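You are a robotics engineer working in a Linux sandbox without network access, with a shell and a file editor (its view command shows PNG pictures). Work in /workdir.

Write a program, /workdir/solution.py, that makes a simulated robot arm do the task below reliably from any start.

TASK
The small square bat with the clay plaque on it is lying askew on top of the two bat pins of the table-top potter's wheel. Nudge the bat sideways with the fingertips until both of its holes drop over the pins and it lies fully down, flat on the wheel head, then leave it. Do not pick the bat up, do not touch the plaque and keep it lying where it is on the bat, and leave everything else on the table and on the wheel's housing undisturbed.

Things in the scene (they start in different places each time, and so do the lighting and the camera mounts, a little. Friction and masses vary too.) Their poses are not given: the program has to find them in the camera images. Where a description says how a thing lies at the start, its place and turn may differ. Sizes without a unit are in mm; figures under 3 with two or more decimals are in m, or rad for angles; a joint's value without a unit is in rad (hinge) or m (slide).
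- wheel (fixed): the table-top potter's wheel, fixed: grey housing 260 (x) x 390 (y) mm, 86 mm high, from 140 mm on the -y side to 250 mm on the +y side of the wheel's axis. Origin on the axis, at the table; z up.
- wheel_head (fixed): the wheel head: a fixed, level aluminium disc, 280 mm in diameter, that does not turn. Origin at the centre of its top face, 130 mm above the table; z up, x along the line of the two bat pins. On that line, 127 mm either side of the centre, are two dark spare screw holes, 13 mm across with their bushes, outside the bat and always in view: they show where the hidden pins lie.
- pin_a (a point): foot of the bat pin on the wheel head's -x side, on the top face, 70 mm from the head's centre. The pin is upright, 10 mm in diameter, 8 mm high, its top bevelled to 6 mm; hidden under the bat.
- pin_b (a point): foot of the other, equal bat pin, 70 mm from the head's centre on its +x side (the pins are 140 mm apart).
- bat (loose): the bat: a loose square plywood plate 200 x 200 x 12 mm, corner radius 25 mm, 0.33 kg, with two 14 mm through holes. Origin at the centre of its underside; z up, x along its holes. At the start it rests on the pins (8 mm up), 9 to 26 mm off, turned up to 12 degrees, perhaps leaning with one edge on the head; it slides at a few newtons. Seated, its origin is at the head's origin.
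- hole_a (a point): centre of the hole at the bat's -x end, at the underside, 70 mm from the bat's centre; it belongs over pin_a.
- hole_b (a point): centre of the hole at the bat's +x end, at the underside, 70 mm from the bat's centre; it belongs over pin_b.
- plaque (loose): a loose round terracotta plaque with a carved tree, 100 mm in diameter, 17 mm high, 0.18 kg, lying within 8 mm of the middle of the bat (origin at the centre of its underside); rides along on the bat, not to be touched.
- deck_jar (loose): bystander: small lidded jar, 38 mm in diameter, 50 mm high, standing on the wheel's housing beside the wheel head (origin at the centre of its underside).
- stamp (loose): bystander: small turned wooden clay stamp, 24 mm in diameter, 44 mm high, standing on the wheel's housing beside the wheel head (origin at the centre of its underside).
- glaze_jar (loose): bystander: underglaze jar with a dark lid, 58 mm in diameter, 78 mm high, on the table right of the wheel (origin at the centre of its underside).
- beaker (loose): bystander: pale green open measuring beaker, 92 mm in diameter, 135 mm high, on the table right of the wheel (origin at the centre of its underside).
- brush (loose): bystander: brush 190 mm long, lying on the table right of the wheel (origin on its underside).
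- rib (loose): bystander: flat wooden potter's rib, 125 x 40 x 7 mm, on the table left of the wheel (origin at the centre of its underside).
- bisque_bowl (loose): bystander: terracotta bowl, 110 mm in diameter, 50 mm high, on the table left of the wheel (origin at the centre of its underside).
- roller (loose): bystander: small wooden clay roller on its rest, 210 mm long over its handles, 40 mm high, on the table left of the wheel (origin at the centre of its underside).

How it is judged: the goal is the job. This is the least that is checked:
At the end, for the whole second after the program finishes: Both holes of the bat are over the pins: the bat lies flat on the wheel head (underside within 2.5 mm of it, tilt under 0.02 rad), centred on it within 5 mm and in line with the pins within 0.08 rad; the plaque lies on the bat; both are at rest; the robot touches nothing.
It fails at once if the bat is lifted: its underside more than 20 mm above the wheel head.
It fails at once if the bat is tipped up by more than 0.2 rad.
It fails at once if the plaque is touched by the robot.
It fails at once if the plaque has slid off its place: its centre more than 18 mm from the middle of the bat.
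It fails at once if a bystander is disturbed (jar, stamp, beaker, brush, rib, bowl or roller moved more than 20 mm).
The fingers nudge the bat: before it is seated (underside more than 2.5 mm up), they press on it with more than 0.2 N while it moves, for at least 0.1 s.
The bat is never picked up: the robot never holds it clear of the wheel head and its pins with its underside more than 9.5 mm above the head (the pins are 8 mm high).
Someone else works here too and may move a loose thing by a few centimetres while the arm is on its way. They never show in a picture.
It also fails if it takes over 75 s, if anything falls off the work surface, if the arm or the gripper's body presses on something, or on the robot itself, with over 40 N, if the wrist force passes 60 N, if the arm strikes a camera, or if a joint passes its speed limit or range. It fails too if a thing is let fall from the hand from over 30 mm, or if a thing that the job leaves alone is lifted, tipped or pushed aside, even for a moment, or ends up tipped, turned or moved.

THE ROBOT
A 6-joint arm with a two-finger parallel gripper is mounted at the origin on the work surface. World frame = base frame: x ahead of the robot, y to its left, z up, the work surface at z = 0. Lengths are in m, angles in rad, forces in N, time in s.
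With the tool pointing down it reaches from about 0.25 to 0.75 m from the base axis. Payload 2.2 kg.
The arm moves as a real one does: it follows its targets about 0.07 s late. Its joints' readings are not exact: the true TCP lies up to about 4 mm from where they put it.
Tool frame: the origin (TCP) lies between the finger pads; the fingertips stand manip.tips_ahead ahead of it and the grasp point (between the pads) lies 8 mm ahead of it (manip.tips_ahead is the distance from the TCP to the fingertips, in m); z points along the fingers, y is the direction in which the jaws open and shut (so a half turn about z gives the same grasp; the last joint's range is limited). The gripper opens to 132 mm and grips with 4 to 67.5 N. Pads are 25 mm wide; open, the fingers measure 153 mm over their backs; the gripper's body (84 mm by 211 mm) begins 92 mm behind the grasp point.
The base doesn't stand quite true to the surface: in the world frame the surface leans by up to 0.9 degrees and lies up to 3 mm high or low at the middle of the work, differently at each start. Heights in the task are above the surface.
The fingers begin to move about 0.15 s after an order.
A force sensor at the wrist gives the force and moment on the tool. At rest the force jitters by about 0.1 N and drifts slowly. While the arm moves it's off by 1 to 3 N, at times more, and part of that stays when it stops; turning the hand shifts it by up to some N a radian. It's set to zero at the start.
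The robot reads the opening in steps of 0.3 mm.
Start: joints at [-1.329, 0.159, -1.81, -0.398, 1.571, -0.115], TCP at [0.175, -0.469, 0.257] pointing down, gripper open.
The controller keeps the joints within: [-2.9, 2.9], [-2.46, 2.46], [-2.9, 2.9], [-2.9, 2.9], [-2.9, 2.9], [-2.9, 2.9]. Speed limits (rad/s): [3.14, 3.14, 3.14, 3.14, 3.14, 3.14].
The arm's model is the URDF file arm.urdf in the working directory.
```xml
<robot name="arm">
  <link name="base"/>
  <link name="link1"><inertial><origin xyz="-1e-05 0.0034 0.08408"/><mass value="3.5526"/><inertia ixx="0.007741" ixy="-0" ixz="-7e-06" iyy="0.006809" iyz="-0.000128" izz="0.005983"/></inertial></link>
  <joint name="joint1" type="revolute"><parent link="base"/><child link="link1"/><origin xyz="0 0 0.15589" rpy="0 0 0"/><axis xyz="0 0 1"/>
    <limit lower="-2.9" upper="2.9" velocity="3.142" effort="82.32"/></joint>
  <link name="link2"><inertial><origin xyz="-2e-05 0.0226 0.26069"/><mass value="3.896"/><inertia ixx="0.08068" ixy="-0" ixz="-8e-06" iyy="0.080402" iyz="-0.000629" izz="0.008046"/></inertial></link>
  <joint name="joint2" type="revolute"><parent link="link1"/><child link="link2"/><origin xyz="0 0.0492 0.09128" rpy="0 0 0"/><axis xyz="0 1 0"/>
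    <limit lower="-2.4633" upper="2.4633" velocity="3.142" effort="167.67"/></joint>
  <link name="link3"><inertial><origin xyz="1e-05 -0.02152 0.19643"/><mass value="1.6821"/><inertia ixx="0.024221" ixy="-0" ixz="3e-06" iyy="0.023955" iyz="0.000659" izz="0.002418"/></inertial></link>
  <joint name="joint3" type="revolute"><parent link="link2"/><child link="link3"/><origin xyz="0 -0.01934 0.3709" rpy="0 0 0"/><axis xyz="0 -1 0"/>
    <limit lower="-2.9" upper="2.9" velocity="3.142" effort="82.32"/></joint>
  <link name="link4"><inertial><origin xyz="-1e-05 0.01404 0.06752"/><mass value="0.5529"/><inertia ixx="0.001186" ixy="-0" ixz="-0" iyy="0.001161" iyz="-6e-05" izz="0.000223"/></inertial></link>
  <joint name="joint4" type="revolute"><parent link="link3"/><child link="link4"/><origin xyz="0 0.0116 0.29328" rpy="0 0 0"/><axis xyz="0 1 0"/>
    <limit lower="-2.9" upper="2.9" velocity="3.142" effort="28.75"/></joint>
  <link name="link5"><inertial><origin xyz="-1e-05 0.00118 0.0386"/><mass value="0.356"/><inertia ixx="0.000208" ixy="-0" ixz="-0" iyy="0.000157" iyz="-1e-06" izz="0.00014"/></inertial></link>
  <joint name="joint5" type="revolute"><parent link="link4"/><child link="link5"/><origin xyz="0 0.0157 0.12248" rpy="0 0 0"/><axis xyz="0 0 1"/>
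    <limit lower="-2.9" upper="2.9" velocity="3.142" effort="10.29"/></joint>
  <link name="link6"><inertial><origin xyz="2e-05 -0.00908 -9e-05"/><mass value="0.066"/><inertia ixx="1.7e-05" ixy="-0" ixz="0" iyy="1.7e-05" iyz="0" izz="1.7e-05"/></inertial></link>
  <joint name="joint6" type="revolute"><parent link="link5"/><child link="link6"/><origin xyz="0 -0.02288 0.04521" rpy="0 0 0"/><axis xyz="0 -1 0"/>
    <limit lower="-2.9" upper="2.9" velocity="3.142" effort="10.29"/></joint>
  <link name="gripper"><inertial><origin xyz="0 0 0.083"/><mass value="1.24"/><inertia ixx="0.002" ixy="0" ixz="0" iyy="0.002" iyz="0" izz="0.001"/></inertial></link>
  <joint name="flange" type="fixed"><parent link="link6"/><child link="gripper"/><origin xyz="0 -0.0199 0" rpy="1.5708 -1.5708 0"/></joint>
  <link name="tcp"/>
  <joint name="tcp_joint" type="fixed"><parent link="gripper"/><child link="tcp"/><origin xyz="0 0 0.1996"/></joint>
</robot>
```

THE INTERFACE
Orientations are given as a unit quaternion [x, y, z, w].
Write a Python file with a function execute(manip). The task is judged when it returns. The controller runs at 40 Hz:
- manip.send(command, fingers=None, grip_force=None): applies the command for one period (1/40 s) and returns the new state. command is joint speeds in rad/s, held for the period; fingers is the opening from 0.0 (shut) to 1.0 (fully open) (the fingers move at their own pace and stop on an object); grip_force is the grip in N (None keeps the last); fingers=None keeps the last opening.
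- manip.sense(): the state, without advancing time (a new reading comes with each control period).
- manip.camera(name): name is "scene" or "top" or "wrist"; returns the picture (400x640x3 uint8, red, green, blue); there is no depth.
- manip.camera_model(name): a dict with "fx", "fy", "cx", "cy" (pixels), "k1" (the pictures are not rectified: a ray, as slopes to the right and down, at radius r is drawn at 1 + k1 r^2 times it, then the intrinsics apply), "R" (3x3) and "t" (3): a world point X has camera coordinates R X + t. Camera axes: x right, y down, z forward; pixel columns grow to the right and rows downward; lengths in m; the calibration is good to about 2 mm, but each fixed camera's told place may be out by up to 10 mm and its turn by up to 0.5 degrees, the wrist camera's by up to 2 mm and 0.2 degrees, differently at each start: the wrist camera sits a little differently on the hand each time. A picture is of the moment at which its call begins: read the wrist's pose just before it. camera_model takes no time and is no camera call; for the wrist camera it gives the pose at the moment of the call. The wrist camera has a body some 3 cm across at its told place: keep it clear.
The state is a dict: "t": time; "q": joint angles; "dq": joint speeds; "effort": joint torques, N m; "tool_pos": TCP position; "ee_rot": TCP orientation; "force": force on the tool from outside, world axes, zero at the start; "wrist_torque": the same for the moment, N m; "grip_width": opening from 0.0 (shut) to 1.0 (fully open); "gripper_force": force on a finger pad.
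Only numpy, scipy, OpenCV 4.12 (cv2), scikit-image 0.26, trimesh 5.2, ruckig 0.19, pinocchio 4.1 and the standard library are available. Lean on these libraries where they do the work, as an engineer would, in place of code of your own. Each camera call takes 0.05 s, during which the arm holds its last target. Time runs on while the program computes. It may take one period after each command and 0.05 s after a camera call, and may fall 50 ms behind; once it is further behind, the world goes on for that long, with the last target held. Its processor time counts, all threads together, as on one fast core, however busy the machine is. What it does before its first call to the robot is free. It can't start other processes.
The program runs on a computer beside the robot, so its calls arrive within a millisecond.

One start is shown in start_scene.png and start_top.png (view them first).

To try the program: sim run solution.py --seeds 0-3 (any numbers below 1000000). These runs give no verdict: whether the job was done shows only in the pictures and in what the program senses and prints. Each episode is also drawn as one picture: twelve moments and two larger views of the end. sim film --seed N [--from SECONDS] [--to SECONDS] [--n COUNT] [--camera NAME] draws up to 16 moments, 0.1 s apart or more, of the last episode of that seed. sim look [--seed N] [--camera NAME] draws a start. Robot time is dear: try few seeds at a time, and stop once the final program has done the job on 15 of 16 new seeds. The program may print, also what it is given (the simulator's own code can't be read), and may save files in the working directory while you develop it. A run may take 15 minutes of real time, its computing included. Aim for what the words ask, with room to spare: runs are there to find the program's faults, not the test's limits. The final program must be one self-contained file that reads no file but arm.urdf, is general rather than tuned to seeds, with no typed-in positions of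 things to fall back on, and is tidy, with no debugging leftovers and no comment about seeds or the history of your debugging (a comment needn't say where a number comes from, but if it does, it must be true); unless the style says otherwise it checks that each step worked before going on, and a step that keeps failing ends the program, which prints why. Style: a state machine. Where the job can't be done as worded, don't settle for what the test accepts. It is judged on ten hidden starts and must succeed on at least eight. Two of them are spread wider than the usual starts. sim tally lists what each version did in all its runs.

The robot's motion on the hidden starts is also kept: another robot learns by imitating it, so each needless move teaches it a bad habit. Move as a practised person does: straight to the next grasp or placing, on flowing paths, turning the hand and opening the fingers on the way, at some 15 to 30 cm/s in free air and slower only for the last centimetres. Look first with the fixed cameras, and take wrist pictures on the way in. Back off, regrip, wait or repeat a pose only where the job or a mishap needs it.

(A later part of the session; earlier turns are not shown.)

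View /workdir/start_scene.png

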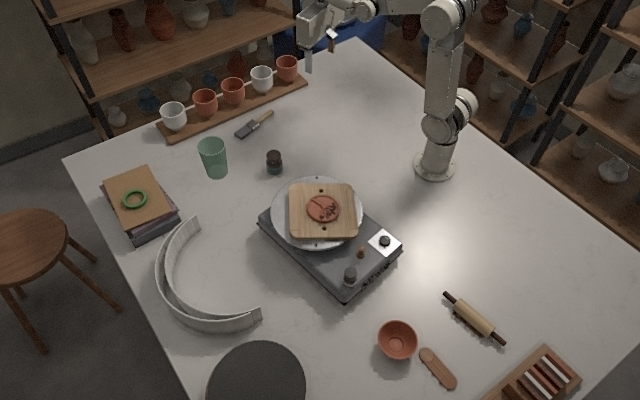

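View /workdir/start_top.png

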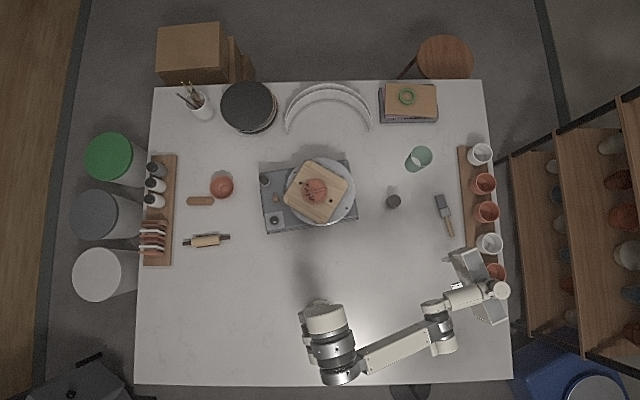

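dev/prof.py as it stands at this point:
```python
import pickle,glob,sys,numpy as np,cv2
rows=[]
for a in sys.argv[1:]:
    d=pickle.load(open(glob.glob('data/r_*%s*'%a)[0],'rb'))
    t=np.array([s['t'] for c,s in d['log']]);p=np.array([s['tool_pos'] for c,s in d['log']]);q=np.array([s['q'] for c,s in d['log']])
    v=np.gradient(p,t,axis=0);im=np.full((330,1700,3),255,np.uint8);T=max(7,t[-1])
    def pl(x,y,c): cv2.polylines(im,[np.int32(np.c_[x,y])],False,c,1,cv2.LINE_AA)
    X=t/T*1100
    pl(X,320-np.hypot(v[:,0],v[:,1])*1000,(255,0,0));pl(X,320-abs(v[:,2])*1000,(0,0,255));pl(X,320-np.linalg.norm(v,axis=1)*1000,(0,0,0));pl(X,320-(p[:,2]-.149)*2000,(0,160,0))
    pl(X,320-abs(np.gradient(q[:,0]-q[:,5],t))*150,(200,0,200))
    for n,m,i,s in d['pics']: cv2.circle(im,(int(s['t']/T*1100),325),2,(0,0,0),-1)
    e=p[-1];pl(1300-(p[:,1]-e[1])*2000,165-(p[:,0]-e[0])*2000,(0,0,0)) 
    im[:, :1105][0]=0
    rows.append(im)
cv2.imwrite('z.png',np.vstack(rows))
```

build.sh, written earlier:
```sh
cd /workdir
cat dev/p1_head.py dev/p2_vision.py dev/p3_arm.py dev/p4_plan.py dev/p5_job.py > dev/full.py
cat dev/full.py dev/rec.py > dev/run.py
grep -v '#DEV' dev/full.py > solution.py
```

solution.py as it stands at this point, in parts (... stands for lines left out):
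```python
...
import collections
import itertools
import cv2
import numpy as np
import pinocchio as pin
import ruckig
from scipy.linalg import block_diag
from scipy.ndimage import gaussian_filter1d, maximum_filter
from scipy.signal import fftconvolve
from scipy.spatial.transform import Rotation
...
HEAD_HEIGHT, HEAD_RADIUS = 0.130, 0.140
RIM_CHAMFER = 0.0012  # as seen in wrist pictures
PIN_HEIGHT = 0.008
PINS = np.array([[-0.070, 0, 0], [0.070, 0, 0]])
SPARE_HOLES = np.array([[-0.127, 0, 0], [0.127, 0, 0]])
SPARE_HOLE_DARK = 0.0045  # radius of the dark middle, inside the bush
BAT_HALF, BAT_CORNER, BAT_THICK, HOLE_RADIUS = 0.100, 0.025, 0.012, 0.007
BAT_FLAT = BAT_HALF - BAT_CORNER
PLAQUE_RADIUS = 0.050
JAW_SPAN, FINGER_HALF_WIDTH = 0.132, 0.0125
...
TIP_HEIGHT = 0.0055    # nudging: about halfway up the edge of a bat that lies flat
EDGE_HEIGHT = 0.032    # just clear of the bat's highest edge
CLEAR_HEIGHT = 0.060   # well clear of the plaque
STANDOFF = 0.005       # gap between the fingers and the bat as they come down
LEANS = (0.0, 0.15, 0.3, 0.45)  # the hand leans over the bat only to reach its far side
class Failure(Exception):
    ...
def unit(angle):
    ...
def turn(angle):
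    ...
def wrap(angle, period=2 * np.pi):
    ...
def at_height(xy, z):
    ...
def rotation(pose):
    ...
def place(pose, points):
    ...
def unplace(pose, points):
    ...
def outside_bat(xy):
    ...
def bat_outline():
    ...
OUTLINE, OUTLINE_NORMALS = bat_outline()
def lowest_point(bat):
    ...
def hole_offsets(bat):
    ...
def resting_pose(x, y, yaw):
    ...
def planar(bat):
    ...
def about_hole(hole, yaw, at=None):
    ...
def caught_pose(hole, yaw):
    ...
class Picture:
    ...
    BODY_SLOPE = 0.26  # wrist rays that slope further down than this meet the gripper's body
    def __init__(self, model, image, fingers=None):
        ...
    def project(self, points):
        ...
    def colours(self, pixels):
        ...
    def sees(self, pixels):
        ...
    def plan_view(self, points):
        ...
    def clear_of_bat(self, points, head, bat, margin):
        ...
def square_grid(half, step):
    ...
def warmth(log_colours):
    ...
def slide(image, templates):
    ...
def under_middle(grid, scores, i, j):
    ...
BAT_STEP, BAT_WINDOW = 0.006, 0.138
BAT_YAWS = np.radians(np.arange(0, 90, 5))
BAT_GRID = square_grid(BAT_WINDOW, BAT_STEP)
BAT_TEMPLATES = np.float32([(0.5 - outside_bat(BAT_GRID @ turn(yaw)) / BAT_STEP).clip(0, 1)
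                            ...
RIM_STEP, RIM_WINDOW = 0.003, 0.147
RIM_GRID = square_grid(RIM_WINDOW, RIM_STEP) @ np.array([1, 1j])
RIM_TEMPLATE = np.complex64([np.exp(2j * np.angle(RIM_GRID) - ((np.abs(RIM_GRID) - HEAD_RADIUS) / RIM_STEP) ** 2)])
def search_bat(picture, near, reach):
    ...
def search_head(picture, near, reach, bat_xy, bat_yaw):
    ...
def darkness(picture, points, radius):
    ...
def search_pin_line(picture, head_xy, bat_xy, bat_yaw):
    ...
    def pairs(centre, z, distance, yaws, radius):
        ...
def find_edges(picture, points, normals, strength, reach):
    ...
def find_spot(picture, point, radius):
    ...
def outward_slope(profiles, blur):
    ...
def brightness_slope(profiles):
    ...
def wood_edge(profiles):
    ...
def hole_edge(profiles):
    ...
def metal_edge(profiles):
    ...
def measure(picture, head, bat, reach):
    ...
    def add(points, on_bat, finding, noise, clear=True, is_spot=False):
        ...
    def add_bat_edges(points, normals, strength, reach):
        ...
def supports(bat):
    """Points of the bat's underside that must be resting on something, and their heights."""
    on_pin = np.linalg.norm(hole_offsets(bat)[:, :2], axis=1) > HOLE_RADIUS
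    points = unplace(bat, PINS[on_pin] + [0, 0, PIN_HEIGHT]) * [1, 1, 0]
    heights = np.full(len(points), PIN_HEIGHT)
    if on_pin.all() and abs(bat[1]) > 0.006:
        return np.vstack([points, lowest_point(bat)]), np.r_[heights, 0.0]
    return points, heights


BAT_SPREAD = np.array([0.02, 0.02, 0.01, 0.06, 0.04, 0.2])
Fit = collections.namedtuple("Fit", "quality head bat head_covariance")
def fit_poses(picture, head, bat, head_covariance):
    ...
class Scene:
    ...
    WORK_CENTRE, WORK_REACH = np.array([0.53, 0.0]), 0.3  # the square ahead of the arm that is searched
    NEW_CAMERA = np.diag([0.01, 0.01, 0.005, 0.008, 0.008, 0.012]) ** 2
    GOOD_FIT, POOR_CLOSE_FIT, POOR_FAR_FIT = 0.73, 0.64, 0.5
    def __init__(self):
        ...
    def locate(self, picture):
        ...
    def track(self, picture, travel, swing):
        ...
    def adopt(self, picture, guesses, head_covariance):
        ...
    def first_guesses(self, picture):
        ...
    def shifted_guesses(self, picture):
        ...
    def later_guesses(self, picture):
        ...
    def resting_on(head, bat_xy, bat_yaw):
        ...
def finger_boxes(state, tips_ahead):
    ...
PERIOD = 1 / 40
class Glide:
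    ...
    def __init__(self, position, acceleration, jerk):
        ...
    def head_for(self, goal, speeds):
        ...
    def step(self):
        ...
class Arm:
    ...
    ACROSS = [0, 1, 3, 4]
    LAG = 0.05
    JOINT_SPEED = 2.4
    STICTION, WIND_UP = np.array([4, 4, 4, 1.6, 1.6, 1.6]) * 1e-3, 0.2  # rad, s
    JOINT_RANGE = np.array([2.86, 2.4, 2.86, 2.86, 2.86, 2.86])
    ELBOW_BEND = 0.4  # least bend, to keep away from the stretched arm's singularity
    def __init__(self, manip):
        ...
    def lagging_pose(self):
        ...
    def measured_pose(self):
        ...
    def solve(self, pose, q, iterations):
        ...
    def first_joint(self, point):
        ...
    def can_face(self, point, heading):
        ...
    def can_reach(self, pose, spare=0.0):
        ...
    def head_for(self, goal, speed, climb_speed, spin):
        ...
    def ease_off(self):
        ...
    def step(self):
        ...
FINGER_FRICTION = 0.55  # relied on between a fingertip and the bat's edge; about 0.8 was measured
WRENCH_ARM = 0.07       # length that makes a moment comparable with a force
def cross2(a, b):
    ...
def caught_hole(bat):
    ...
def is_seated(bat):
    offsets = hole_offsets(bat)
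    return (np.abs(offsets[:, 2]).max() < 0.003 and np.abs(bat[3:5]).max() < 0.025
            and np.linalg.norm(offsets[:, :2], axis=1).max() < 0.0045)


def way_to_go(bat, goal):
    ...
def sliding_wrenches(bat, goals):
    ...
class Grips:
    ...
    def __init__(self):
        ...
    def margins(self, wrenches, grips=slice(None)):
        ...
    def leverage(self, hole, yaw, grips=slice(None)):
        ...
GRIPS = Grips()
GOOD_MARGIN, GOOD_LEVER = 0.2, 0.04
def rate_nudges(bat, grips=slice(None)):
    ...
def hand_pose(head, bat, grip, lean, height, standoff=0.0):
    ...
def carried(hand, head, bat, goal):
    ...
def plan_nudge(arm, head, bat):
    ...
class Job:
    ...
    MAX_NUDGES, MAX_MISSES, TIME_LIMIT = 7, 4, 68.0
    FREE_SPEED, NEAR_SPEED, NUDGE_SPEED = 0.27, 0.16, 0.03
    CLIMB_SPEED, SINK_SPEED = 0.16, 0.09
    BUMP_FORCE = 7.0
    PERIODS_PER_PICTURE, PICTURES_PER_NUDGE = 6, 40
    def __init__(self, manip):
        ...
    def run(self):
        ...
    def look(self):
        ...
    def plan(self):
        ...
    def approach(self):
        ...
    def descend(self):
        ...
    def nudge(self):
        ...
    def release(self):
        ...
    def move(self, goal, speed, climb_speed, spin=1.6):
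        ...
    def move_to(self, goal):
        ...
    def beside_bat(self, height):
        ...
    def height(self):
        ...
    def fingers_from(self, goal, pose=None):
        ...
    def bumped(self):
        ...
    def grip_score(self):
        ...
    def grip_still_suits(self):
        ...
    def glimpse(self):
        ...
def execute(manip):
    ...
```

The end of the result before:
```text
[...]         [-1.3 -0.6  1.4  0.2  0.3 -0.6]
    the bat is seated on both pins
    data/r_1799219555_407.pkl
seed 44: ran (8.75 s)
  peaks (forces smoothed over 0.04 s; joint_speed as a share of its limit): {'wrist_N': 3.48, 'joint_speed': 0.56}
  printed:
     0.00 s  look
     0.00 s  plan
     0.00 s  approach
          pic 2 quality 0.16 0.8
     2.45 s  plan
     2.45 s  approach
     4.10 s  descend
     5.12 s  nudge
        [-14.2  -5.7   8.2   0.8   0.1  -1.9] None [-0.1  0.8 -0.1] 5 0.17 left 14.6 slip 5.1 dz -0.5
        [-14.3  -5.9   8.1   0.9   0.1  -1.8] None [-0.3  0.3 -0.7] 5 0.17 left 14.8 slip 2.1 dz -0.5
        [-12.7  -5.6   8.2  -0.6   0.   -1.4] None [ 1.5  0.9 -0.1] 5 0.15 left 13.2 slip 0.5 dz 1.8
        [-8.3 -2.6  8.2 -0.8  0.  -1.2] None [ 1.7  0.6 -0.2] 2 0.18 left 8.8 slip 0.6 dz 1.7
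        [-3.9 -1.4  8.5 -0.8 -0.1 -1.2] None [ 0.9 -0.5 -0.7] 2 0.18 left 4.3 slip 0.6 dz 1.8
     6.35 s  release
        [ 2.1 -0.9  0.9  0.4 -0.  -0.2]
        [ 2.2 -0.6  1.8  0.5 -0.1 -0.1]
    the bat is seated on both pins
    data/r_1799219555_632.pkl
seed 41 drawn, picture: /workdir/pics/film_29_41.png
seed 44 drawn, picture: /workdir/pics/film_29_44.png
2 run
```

```bash
cd /workdir; sed -i 's/if on_pin.all() and abs(bat\[1\]) > 0.006:/if on_pin.all() and abs(bat[1]) > 0.008:  # too far over to balance on the pins/' dev/p2_vision.py; sed -i 's/max() < 0.003 and np.abs(bat\[3:5\])/max() < PIN_HEIGHT \/ 2 and np.abs(bat[3:5])/' dev/p4_plan.py; sh dev/build.sh; python3 dev/prof.py 9290_899 9283_866 9289_4104 9555_632; cat solution.py
```

View /workdir/z.png

View /workdir/pics/film_29_41.png

```text
"""Seat a potter's bat on its two pins by nudging its edge with the fingertips.

The fixed cameras find the wheel head and the bat; wrist pictures on the way in refine
both.  A friction model of the bat on its pins picks the edge to push.  The two
fingertips then steer the bat, under the wrist camera's eye, until it drops.

Poses are (x, y, z, roll, pitch, yaw).  The head's pose is in the world, the bat's in
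the head's frame, so that a seated bat has the pose zero.
"""
import collections
import itertools

import cv2
import numpy as np
import pinocchio as pin
import ruckig
from scipy.linalg import block_diag
from scipy.ndimage import gaussian_filter1d, maximum_filter
from scipy.signal import fftconvolve
from scipy.spatial.transform import Rotation

cv2.setNumThreads(1)

# The things, as the task describes them (m).
HEAD_HEIGHT, HEAD_RADIUS = 0.130, 0.140
RIM_CHAMFER = 0.0012  # as seen in wrist pictures
PIN_HEIGHT = 0.008
PINS = np.array([[-0.070, 0, 0], [0.070, 0, 0]])
SPARE_HOLES = np.array([[-0.127, 0, 0], [0.127, 0, 0]])
SPARE_HOLE_DARK = 0.0045  # radius of the dark middle, inside the bush
BAT_HALF, BAT_CORNER, BAT_THICK, HOLE_RADIUS = 0.100, 0.025, 0.012, 0.007
BAT_FLAT = BAT_HALF - BAT_CORNER
PLAQUE_RADIUS = 0.050
JAW_SPAN, FINGER_HALF_WIDTH = 0.132, 0.0125

# Heights of the fingertips above the head (m).
TIP_HEIGHT = 0.0055    # nudging: about halfway up the edge of a bat that lies flat
EDGE_HEIGHT = 0.032    # just clear of the bat's highest edge
CLEAR_HEIGHT = 0.060   # well clear of the plaque
STANDOFF = 0.005       # gap between the fingers and the bat as they come down
LEANS = (0.0, 0.15, 0.3, 0.45)  # the hand leans over the bat only to reach its far side


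class Failure(Exception):
    """A step that cannot be carried out."""


# ---------------------------------------------------------------- geometry

def unit(angle):
    return np.stack([np.cos(angle), np.sin(angle)], -1)


def turn(angle):
    c, s = np.cos(angle), np.sin(angle)
    return np.array([[c, -s], [s, c]])


def wrap(angle, period=2 * np.pi):
    return (angle + period / 2) % period - period / 2


def at_height(xy, z):
    return np.concatenate([xy, np.full(xy.shape[:-1] + (1,), z)], -1)


def rotation(pose):
    return Rotation.from_euler("XYZ", pose[..., 3:6]).as_matrix()


def place(pose, points):
    """Points of a body, in the frame that its pose (or each of several) is given in."""
    return points @ rotation(pose).swapaxes(-1, -2) + pose[..., None, :3]


def unplace(pose, points):
    return (points - pose[:3]) @ rotation(pose)


def outside_bat(xy):
    """Signed distance from the bat's outline, for points in the bat's frame."""
    d = np.abs(xy) - BAT_FLAT
    return np.linalg.norm(np.maximum(d, 0), axis=-1) + np.minimum(d.max(-1), 0) - BAT_CORNER


def bat_outline():
    """Points round the bat and their outward normals."""
    along = np.linspace(-BAT_FLAT, BAT_FLAT, 26)
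    arc = unit(np.linspace(0, np.pi / 2, 8)[1:-1])
    points = np.vstack([np.c_[np.full(26, BAT_HALF), along], BAT_FLAT + BAT_CORNER * arc])
    normals = np.vstack([np.tile([1.0, 0.0], (26, 1)), arc])
    quarters = [turn(k * np.pi / 2).T for k in range(4)]
    return np.vstack([points @ q for q in quarters]), np.vstack([normals @ q for q in quarters])


OUTLINE, OUTLINE_NORMALS = bat_outline()


def lowest_point(bat):
    """The lowest point of the bat's underside that is over the head, in the bat's frame."""
    points = at_height(OUTLINE, 0.0)
    placed = place(bat, points)
    overhangs = np.linalg.norm(placed[:, :2], axis=1) > HEAD_RADIUS
    return points[np.argmin(placed[:, 2] + overhangs)]


def hole_offsets(bat):
    """Where each hole is, seen from the foot of its pin."""
    return place(bat, PINS) - PINS


def resting_pose(x, y, yaw):
    """The pose of a bat that lies on the pins and leans to the side it overhangs."""
    roll = -np.clip(y / 0.004, -1, 1) * PIN_HEIGHT / (BAT_HALF + abs(y))
    return np.array([x, y, PIN_HEIGHT + roll * y, roll, 0.0, yaw])


def planar(bat):
    return bat[[0, 1, 5]]


def about_hole(hole, yaw, at=None):
    """The planar pose with this yaw and one hole over its pin (or at another point)."""
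    pin_xy = PINS[hole, :2]
    return np.r_[(pin_xy if at is None else at) - turn(yaw) @ pin_xy, yaw]


def caught_pose(hole, yaw):
    """The pose of a bat with one end down over its pin and the other still on top of its own."""
    slope = PIN_HEIGHT / (BAT_HALF + PINS[1, 0])
    return np.r_[about_hole(hole, yaw)[:2], slope * BAT_HALF, 0.0, slope * np.sign(PINS[hole, 0]), yaw]


# ---------------------------------------------------------------- vision

class Picture:
    """A camera picture with its calibration, and the part of it that the hand leaves free."""

    BODY_SLOPE = 0.26  # wrist rays that slope further down than this meet the gripper's body

    def __init__(self, model, image, fingers=None):
        self.R, self.t = np.asarray(model["R"]), np.asarray(model["t"])
        self.focal = np.array([model["fx"], model["fy"]])
        self.centre = np.array([model["cx"], model["cy"]])
        self.k1 = model["k1"]
        self.eye = -self.R.T @ self.t
        self.image = image.astype(np.float32)
        self.free = np.zeros(image.shape[:2], np.uint8)
        self.free[3:-3, 3:-3] = 1
        self.is_close = fingers is not None
        if self.is_close:
            self.free[int(self.centre[1] + self.BODY_SLOPE * self.focal[1]):] = 0
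            for corners in fingers:
                cv2.fillConvexPoly(self.free, cv2.convexHull(self.project(corners).astype(np.int32)), 0)

    def project(self, points):
        c = points @ self.R.T + self.t
        ray = c[..., :2] / c[..., 2:]
        r2 = np.minimum((ray * ray).sum(-1, keepdims=True), 4.0)
        return ray * (1 + self.k1 * r2) * self.focal + self.centre

    def colours(self, pixels):
        return cv2.remap(self.image, pixels.astype(np.float32), None, cv2.INTER_LINEAR,
                         borderMode=cv2.BORDER_REPLICATE)

    def sees(self, pixels):
        grid = np.atleast_3d(pixels).reshape(pixels.shape[0], -1, 2).astype(np.float32)
        return cv2.remap(self.free, grid, None, cv2.INTER_NEAREST).reshape(pixels.shape[:-1]) > 0

    def plan_view(self, points):
        """Log colours of a grid of world points, and which of them are in view."""
        pixels = self.project(points)
        return np.log(self.colours(pixels) + 10), self.sees(pixels)

    def clear_of_bat(self, points, head, bat, margin):
        """Which points of the head (in its frame) the bat does not hide."""
        eye = unplace(bat, unplace(head, self.eye))
        rays = unplace(bat, points) - eye
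        gaps = [outside_bat(eye[:2] + rays[..., :2] * (z - eye[2]) / rays[..., 2:]) for z in (0, BAT_THICK)]
        return np.minimum(*gaps) > margin


def square_grid(half, step):
    ticks = np.arange(-round(half / step), round(half / step) + 1) * step
    return np.stack(np.meshgrid(ticks, ticks, indexing="ij"), -1)


def warmth(log_colours):
    """Red over blue: high on wood and clay, about zero on metal and on the table."""
    return log_colours[..., 0] - log_colours[..., 2]


def slide(image, templates):
    """Correlate an image with each of a stack of templates, wherever they fit inside it."""
    return fftconvolve(image[None], templates[:, ::-1, ::-1].conj(), "valid", axes=(1, 2)).real


def under_middle(grid, scores, i, j):
    """The grid point under the middle of a template, for one entry of its scores."""
    border = (len(grid) - scores.shape[-1]) // 2
    return grid[i + border, j + border]


BAT_STEP, BAT_WINDOW = 0.006, 0.138
BAT_YAWS = np.radians(np.arange(0, 90, 5))
BAT_GRID = square_grid(BAT_WINDOW, BAT_STEP)
BAT_TEMPLATES = np.float32([(0.5 - outside_bat(BAT_GRID @ turn(yaw)) / BAT_STEP).clip(0, 1)
                            + 0.7 * (np.linalg.norm(BAT_GRID, axis=-1) < PLAQUE_RADIUS) for yaw in BAT_YAWS])
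RIM_STEP, RIM_WINDOW = 0.003, 0.147
RIM_GRID = square_grid(RIM_WINDOW, RIM_STEP) @ np.array([1, 1j])
RIM_TEMPLATE = np.complex64([np.exp(2j * np.angle(RIM_GRID) - ((np.abs(RIM_GRID) - HEAD_RADIUS) / RIM_STEP) ** 2)])


def search_bat(picture, near, reach):
    """Match the warm square with its warmer plaque: world x, y and the yaw up to a quarter turn."""
    grid = square_grid(BAT_WINDOW + reach, BAT_STEP) + near
    colours, seen = picture.plan_view(at_height(grid, HEAD_HEIGHT + PIN_HEIGHT + BAT_THICK))
    warm, seen = warmth(colours) * seen, np.float32(seen)

    # Normalised correlation over the pixels that are in view.
    box = np.ones_like(BAT_TEMPLATES[:1])
    count = slide(seen, box) + 1
    warm_sum, template_sum = slide(warm, box), slide(seen, BAT_TEMPLATES)
    warm_spread = slide(warm ** 2, box) - warm_sum ** 2 / count
    template_spread = slide(seen, BAT_TEMPLATES ** 2) - template_sum ** 2 / count
    scores = (slide(warm, BAT_TEMPLATES) - warm_sum * template_sum / count) \
        / np.sqrt(np.maximum(warm_spread * template_spread, 1.0))
    scores *= count > 0.25 * box.size
    if scores.max() < 0.7:
        raise Failure("the bat is not to be seen")
    k, i, j = np.unravel_index(np.argmax(scores), scores.shape)
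    return under_middle(grid, scores, i, j), BAT_YAWS[k]


def search_head(picture, near, reach, bat_xy, bat_yaw):
    """Match the head's rim by the direction of the picture's edges: the likeliest world x, y."""
    grid = square_grid(RIM_WINDOW + reach, RIM_STEP) + near
    points = at_height(grid, HEAD_HEIGHT)
    colours, seen = picture.plan_view(points)
    seen &= picture.clear_of_bat(points, np.zeros(6), np.r_[bat_xy, HEAD_HEIGHT + PIN_HEIGHT, 0, 0, bat_yaw], 0.004)
    gx, gy = np.gradient(cv2.GaussianBlur(colours.mean(-1), None, 0.7))
    slope = gx + 1j * gy
    edges = seen * slope ** 2 / (np.abs(slope) ** 2 + 0.03 ** 2)
    weight = np.abs(RIM_TEMPLATE)
    scores = (slide(edges, RIM_TEMPLATE) / (slide(np.float32(seen), weight) + 0.1 * weight.sum()))[0]
    peaks = np.argwhere(scores == maximum_filter(scores, 3))
    peaks = peaks[np.argsort(-scores[tuple(peaks.T)])[:3]]
    return under_middle(grid, scores, *peaks.T)


def darkness(picture, points, radius):
    """How much darker a spot at each world point is than the dimmer part of its surround."""
    ring = at_height(unit(np.arange(12) * np.pi / 6), 0.0)
    pixels = picture.project(points[:, None] + np.vstack([0.55 * radius * ring, 0.25 * radius * ring[::3],
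                                                          1.6 * radius * ring]))
    shade = np.log(picture.colours(pixels).mean(-1) + 10)
    surround = np.sort(shade[:, 16:], axis=1)[:, 1:7].mean(1)
    return (surround - shade[:, :16].mean(1)) * picture.sees(pixels[:, :16]).all(1)


def search_pin_line(picture, head_xy, bat_xy, bat_yaw):
    """The two ways that the line of the spare holes may run, the likelier first."""
    def pairs(centre, z, distance, yaws, radius):
        nearby = square_grid(0.006, 0.002).reshape(-1, 2)
        spots = centre + distance * unit(np.stack([yaws, yaws + np.pi]))[:, :, None] + nearby
        dark = darkness(picture, at_height(spots, z).reshape(-1, 3), radius)
        return dark.reshape(spots.shape[:-1]).max(-1).clip(0).sum(0)

    axes = bat_yaw + np.array([0, np.pi / 2])
    holes = pairs(bat_xy, HEAD_HEIGHT + PIN_HEIGHT + BAT_THICK, PINS[1, 0], axes, HOLE_RADIUS)
    for axis in axes[np.argsort(-holes)]:
        yaws = axis + np.radians(np.arange(-30, 31))
        scores = pairs(head_xy, HEAD_HEIGHT, SPARE_HOLES[1, 0], yaws, SPARE_HOLE_DARK)
        yield yaws[np.argmax(gaussian_filter1d(scores, 1.5))]


def find_edges(picture, points, normals, strength, reach):
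    """Look along each world point's normal for the strongest edge within `reach` pixels.

    Returns the pixels found, the normals in the picture, which points gave an edge and which are in view."""
    pixels = picture.project(points)
    along = picture.project(points + 1e-3 * np.cross([0, 0, 1], normals)) - pixels
    along /= np.linalg.norm(along, axis=1, keepdims=True)
    across = along[:, ::-1] * [-1, 1]
    across *= np.sign(((picture.project(points + 1e-3 * normals) - pixels) * across).sum(1))[:, None]
    steps = np.arange(-reach - 3, reach + 3.1, 0.5)
    lines = pixels[:, None] + steps[:, None] * across[:, None]
    profiles = np.mean([picture.colours(lines + k * along[:, None]) for k in (-1.2, 0, 1.2)], axis=0)
    scores = strength(profiles)[:, 5:-5] * np.exp(-0.3 * (steps[5:-5] / reach) ** 2)
    peak = scores[:, 1:-1].argmax(1) + 1
    before, top, after = (scores[np.arange(len(peak)), peak + k] for k in (-1, 0, 1))
    shift = steps[5 + peak] + 0.25 * (after - before) / np.maximum(2 * top - before - after, 1e-6)
    found = pixels + shift[:, None] * across
    return found, across, (top > 1) & (top >= np.maximum(before, after)) & picture.sees(found), picture.sees(pixels)


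def find_spot(picture, point, radius):
    """The middle of a dark spot near a world point, as two edges: one along each picture axis."""
    spots = point + at_height(square_grid(0.006, 0.001).reshape(-1, 2), 0.0)
    dark = darkness(picture, spots, radius)
    found = picture.project(np.average(spots, axis=0, weights=(dark - 0.6 * dark.max()).clip(1e-9)))
    in_view = picture.sees(picture.project(spots)).all()
    return np.tile(found, (2, 1)), np.eye(2), np.full(2, dark.max() > 0.1), np.full(2, in_view)


def outward_slope(profiles, blur):
    return 2 * gaussian_filter1d(profiles, 2 * blur, axis=1, order=1)


def brightness_slope(profiles):
    """Outward slope of the brightness, relative to each profile's mean."""
    brightness = profiles @ np.array([0.3, 0.59, 0.11])
    return outward_slope(brightness, 0.6) / (brightness.mean(1, keepdims=True) + 10)


def wood_edge(profiles):
    """Colour tells the bat's edge from grain and shadows; brightness, which is sharper, pins it down."""
    colour = (profiles[..., 0] - profiles[..., 2]) / (profiles.mean((1, 2))[:, None] + 10)
    return -outward_slope(colour, 1.2) / 0.015 * np.hypot(1, brightness_slope(profiles) / 0.025)


def hole_edge(profiles):
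    return brightness_slope(profiles) / 0.04


def metal_edge(profiles):
    """The rim's chamfer shows as a step or as a thin line: take the middle of either."""
    return gaussian_filter1d(np.abs(brightness_slope(profiles)), 2.6, axis=1) / 0.02


def measure(picture, head, bat, reach):
    """The model's points that are in view, and what the picture shows near each.

    Returns the points, which are the bat's, which are dark spots, the pixels found, the
    directions measured along, and each measurement's weight (zero where nothing was found)."""
    to_head = rotation(head)
    to_bat = to_head @ rotation(bat)
    parts = []

    def add(points, on_bat, finding, noise, clear=True, is_spot=False):
        found, across, good, in_view = finding
        columns = points, np.full(len(points), on_bat), np.full(len(points), is_spot), found, across, good / noise
        parts.append([column[in_view & clear] for column in columns])
< truncated lines 344-665 >
...1) < BAT_FLAT - 0.004
        points, inward = OUTLINE[straight], -OUTLINE_NORMALS[straight]
        pairs = np.array(list(itertools.permutations(range(len(points)), 2)))  # right finger, left finger
        chords = points[pairs[:, 1]] - points[pairs[:, 0]]
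        widths = np.linalg.norm(chords, axis=1)
        headings = np.arctan2(chords[:, 1], chords[:, 0]) - np.pi / 2
        facing = (inward[pairs] * unit(headings)[:, None]).sum(-1).min(1)
        usable = (widths > 0.06) & (widths < JAW_SPAN - 0.003) & (facing > 0.35)
        self.contacts, self.normals = points[pairs[usable]], inward[pairs[usable]]
        self.widths, self.headings = widths[usable], headings[usable]

        # The wrenches a grip can exert form a cone, spanned by the sides of its two friction cones.
        tangents = FINGER_FRICTION * self.normals[..., ::-1] * [-1, 1]
        forces = np.hstack([self.normals + tangents, self.normals - tangents])
        spans = np.dstack([forces, cross2(np.tile(self.contacts, (1, 2, 1)), forces) / WRENCH_ARM])
        first, second = np.array(list(itertools.permutations(range(4), 2))).T
        faces = np.cross(spans[:, first], spans[:, second])
        self.faces = faces / np.linalg.norm(faces, axis=-1, keepdims=True)
        self.is_face = (self.faces @ spans.swapaxes(1, 2) > -1e-9).all(-1)

    def margins(self, wrenches, grips=slice(None)):
        """How far inside each grip's cone each wrench is; negative if the bat would slip away."""
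        return np.where(self.is_face[grips, :, None], self.faces[grips] @ wrenches.T, 1.0).min(-2)

    def leverage(self, hole, yaw, grips=slice(None)):
        """The better finger's lever for turning a bat with this yaw straight about one hole."""
        levers = -np.sign(yaw) * cross2(self.contacts[grips] - PINS[hole, :2], self.normals[grips])
        return levers.max(-1)


GRIPS = Grips()
GOOD_MARGIN, GOOD_LEVER = 0.2, 0.04


def rate_nudges(bat, grips=slice(None)):
    """Planar goals for the bat, and a score for each grip's nudge to each of them.

    Best is to slide both holes over their pins at once.  Where the bat must turn too much
    for that, one hole goes over its pin first, for the bat to swing about."""
    hole = caught_hole(bat)
    if hole is not None:
        at = place(bat, PINS)[hole, :2]
        to_other = (PINS[1 - hole, :2] - at) * np.sign(PINS[1 - hole, 0])
        goal = about_hole(hole, np.arctan2(to_other[1], to_other[0]), at)
        lever = GRIPS.leverage(hole, bat[5] - goal[2], grips)
        return goal[None], np.minimum(0.4 * (lever / GOOD_LEVER - 1), GOOD_MARGIN)[..., None]
    stages = [(hole, share * bat[5]) for hole in (0, 1) for share in (0.2, 0.4, 0.6, 0.8, 1.0)]
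    goals = np.array([np.zeros(3)] + [about_hole(*stage) for stage in stages])
    scores = np.minimum(GRIPS.margins(sliding_wrenches(bat, goals), grips), GOOD_MARGIN)
    for k, (hole, yaw) in enumerate(stages, 1):
        needs_regrip = (GRIPS.leverage(hole, yaw, grips) < GOOD_LEVER) & (abs(yaw) > 0.015)
        scores[..., k] -= 0.02 + 0.4 * abs(yaw) + 0.17 * needs_regrip
    return goals, scores


def hand_pose(head, bat, grip, lean, height, standoff=0.0):
    """The hand's pose at a grip, `standoff` clear of the bat, with its fingertips `height` above the head."""
    normals = GRIPS.normals[grip]
    back_off = standoff * normals.sum(0) / (1 + normals[0] @ normals[1])
    edges = place(bat, at_height(GRIPS.contacts[grip] - back_off, BAT_THICK))
    # A leaning finger meets the bat's upper edge with a point some way above its tip.
    tips = edges[:, :2] - np.tan(lean) * (edges[:, 2:] - TIP_HEIGHT) * unit(bat[5] + GRIPS.headings[grip])
    right, left = place(head, at_height(tips, height))
    heading = np.arctan2(left[1] - right[1], left[0] - right[0]) - np.pi / 2
    centre = (right + left) / 2 - FINGER_HALF_WIDTH * np.r_[np.cos(lean) * unit(heading), -np.sin(lean)]
    azimuth = np.arctan2(centre[1], centre[0])
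    return np.r_[centre, azimuth + wrap(heading - azimuth), lean]


def carried(hand, head, bat, goal):
    """Where the hand goes if it stays fixed to the bat while that slides to a planar goal."""
    swing = goal[2] - bat[5]
    before, after = place(head, at_height(np.array([bat[:2], goal[:2]]), PIN_HEIGHT))[:, :2]
    return np.r_[after + turn(swing) @ (hand[:2] - before), hand[2], hand[3] + swing, hand[4]]


def plan_nudge(arm, head, bat):
    """The grip and the hand's lean for the best nudge that the arm can reach."""
    scores = rate_nudges(bat)[1].max(1)
    middles = place(head, place(bat, at_height(GRIPS.contacts.mean(1), 0.0)))
    azimuths = np.arctan2(middles[:, 1], middles[:, 0])
    headings = azimuths + wrap(head[5] + bat[5] + GRIPS.headings - azimuths)
    # Wide grips steer best; among equals, the one that turns the hand least.
    scores += 0.8 * GRIPS.widths - 0.015 * np.abs(headings - arm.pose[3])
    for grip in np.argsort(-scores):
        if not arm.can_face(middles[grip], headings[grip]):
            continue
        for lean in LEANS:
            start = hand_pose(head, bat, grip, lean, CLEAR_HEIGHT, STANDOFF)
            end = carried(hand_pose(head, bat, grip, lean, TIP_HEIGHT), head, bat, np.zeros(3))
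            if arm.can_reach(start, spare=0.03) and arm.can_reach(end, spare=0.05):
                return grip, lean
    raise Failure("no edge of the bat is within reach")


# ---------------------------------------------------------------- the job

class Job:
    """The state machine: each state is a method that returns the next one, or None at the end."""

    MAX_NUDGES, MAX_MISSES, TIME_LIMIT = 7, 4, 68.0
    FREE_SPEED, NEAR_SPEED, NUDGE_SPEED = 0.27, 0.16, 0.03
    CLIMB_SPEED, SINK_SPEED = 0.16, 0.09
    BUMP_FORCE = 7.0
    PERIODS_PER_PICTURE, PICTURES_PER_NUDGE = 6, 40

    def __init__(self, manip):
        self.manip, self.arm, self.scene = manip, Arm(manip), Scene()
        self.grip = self.lean = self.planned_score = None
        self.nudges = self.misses = 0
        self.tip_height = TIP_HEIGHT
        self.pictured_from = None  # the hand's pose at the last good wrist picture
        self.free_force = np.zeros(3)

    def run(self):
        state = self.look
        while state is not None:
            print(f"{self.arm.state['t']:5.2f} s  {state.__name__}")
            state = state()

    # -- states

    def look(self):
        """Find the head and the bat with the fixed cameras."""
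        found = []
        for camera in ("top", "scene") * 3:
            try:
                self.scene.locate(Picture(self.manip.camera_model(camera), self.manip.camera(camera)))
                found.append(np.r_[self.scene.head, self.scene.bat])
            except Failure as failure:
                print(f"{camera} camera: {failure}")
            if found and camera == "scene":
                head, bat = np.split(np.mean(found, axis=0), 2)
                head[2:5] = HEAD_HEIGHT, 0, 0  # better known from the task than measured from afar
                self.scene.head, self.scene.bat = head, resting_pose(*planar(bat))
                return self.plan
        raise Failure("the fixed cameras do not show the bat on the wheel head")

    def plan(self):
        """Choose where the fingertips meet the bat."""
        self.nudges += 1
        if self.nudges > self.MAX_NUDGES:
            raise Failure(f"the bat is still not seated after {self.MAX_NUDGES} tries")
        self.grip, self.lean = plan_nudge(self.arm, self.scene.head, self.scene.bat)
        self.planned_score = self.grip_score()
        self.arm.opening = GRIPS.widths[self.grip] / JAW_SPAN
        return self.approach

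    def approach(self):
        """Cross towards the grip, and take a wrist picture as the hand begins to slow and sink."""
        goal = self.beside_bat(CLEAR_HEIGHT)
        above = np.r_[self.arm.pose[:2], goal[2], self.arm.pose[3:]]
        while self.height() < CLEAR_HEIGHT - 0.012:
            self.move(above, self.FREE_SPEED, self.CLIMB_SPEED)
        cruise = np.r_[goal[:2], max(goal[2], self.arm.pose[2]), goal[3:]]
        while (distance := self.fingers_from(goal)) > 0.065:
            self.move(cruise if distance > 0.13 else goal, self.FREE_SPEED, self.SINK_SPEED)
        while not self.glimpse():
            self.move_to(goal)
        self.arm.ease_off()
        return self.descend if self.grip_still_suits() else self.plan

    def descend(self):
        """Come down beside the bat, with a last look while the fingertips are still above it."""
        goal, over_edge = self.beside_bat(self.tip_height), self.beside_bat(EDGE_HEIGHT)
        over_plaque = self.beside_bat(CLEAR_HEIGHT)
        while (distance := self.fingers_from(goal)) > 0.015 or self.height() > CLEAR_HEIGHT - 0.003:
            self.move(over_plaque if distance > 0.045 else goal if distance < 0.015 else over_edge, self.NEAR_SPEED, self.SINK_SPEED)
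        before = planar(self.scene.bat)
        while not self.glimpse():
            self.move_to(over_plaque)
        if way_to_go(self.scene.bat, before) > STANDOFF:
            print("the bat has been moved")
            return self.approach if self.grip_still_suits() else self.plan
        goal, over_edge = self.beside_bat(self.tip_height), self.beside_bat(EDGE_HEIGHT)
        while self.fingers_from(goal) > 0.003:
            self.move(over_edge, self.NEAR_SPEED, self.SINK_SPEED)
        self.free_force = self.arm.state["force"]
        while self.height() > self.tip_height + 0.002:
            self.move(goal, self.NEAR_SPEED, self.SINK_SPEED)
            if self.bumped():
                print("the fingertips came down on something")
                self.tip_height = min(self.tip_height + 0.0015, BAT_THICK - 0.003)
                return self.release
        return self.nudge

    def nudge(self):
        """Close in, then carry the bat towards its goal, aiming anew at every picture."""
        scene, arm = self.scene, self.arm
        touch = hand_pose(scene.head, scene.bat, self.grip, self.lean, self.tip_height)
        while self.fingers_from(touch) > 0.001:
            self.move(touch, self.NUDGE_SPEED, self.SINK_SPEED)
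        stalls = 0
        for _ in range(self.PICTURES_PER_NUDGE):
            hand, before = arm.lagging_pose(), planar(scene.bat)
            if not self.glimpse() or is_seated(scene.bat):
                break
            goals, scores = rate_nudges(scene.bat, self.grip)
            goal = goals[np.argmax(scores)]
            left = way_to_go(scene.bat, goal)
            touch = hand_pose(scene.head, scene.bat, self.grip, self.lean, self.tip_height)
            slip = self.fingers_from(touch, self.pictured_from)
            stalls = stalls + 1 if way_to_go(scene.bat, before) < 0.0005 else 0
            if slip > 0.0035 and caught_hole(scene.bat) is not None:
                hand = touch  # the bat slid away from the fingers as it dropped: follow it
            target = carried(hand, scene.head, scene.bat, goal)
            target[2] = touch[2]
            if stalls > 6 or slip > 0.014 or (left > 0.004 and scores.max() < -0.3) or not arm.can_reach(target):
                print("this grip takes the bat no further")
                break
            speed = np.clip(max(left, self.fingers_from(target)) / 0.35, 0.01, self.NUDGE_SPEED)
            for _ in range(self.PERIODS_PER_PICTURE):
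                self.move(target, speed, self.SINK_SPEED, spin=8 * speed)
                if self.bumped():
                    print("the bat resists")
                    return self.release
        return self.release

    def release(self):
        """Draw the fingertips off the bat and upwards, and look at the result."""
        scene = self.scene
        back = -turn(scene.head[5] + scene.bat[5]) @ GRIPS.normals[self.grip].sum(0)
        goal = self.arm.pose + np.r_[0.012 * back / np.linalg.norm(back), 0, 0, 0]
        while self.fingers_from(goal) > 0.010:
            self.move(goal, self.NEAR_SPEED, self.CLIMB_SPEED)
        goal[2] = self.beside_bat(CLEAR_HEIGHT)[2]
        self.move_to(goal)
        while not self.glimpse():
            self.move_to(goal)
        if not is_seated(scene.bat):
            return self.plan
        print("the bat is seated on both pins")
        return None

    # -- helpers

    def move(self, goal, speed, climb_speed, spin=1.6):
        """One control period's motion towards a goal."""
        if self.arm.state["t"] > self.TIME_LIMIT:
            raise Failure("out of time")
        self.arm.head_for(goal, speed, climb_speed, spin)
        self.arm.step()

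    def move_to(self, goal):
        self.move(goal, self.NEAR_SPEED, self.CLIMB_SPEED)
        while not self.arm.arrived:
            self.move(goal, self.NEAR_SPEED, self.CLIMB_SPEED)

    def beside_bat(self, height):
        return hand_pose(self.scene.head, self.scene.bat, self.grip, self.lean, height, STANDOFF)

    def height(self):
        """The commanded height of the fingertips above the head."""
        pose = self.arm.pose
        return unplace(self.scene.head, pose[:3])[2] - FINGER_HALF_WIDTH * np.sin(pose[4])

    def fingers_from(self, goal, pose=None):
        """How far across the farther fingertip is from its place at a goal."""
        pose = self.arm.pose if pose is None else pose
        swing = JAW_SPAN / 2 * (goal[3] - pose[3]) * unit(goal[3])
        return max(np.linalg.norm(goal[:2] - pose[:2] + side * swing) for side in (-1, 1))

    def bumped(self):
        return np.linalg.norm(self.arm.state["force"] - self.free_force) > self.BUMP_FORCE

    def grip_score(self):
        return rate_nudges(self.scene.bat, self.grip)[1].max()

    def grip_still_suits(self):
        """Whether the grip chosen from an earlier picture is still good, or no worse than it seemed."""
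        return (self.grip_score() > min(0.08, self.planned_score - 0.08)
                and self.arm.can_reach(self.beside_bat(CLEAR_HEIGHT)))

    def glimpse(self):
        """Update the scene from a wrist picture, and say whether that worked."""
        state = self.arm.state = self.manip.sense()
        pose = self.arm.measured_pose()
        picture = Picture(self.manip.camera_model("wrist"), self.manip.camera("wrist"),
                          finger_boxes(state, self.arm.tips_ahead))
        try:
            if self.pictured_from is None or self.misses > 1:
                self.scene.locate(picture)
            else:
                moved = pose - self.pictured_from
                self.scene.track(picture, np.linalg.norm(moved[:3]), np.linalg.norm(moved[3:]))
        except Failure as failure:
            print(f"wrist camera: {failure}")
            self.misses += 1
            if self.misses > self.MAX_MISSES:
                raise Failure("the wrist camera has lost the bat") from failure
            return False
        self.pictured_from, self.misses = pose, 0
        return True


def execute(manip):
    try:
        Job(manip).run()
    except Failure as failure:
        print(f"stopped: {failure}")
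```

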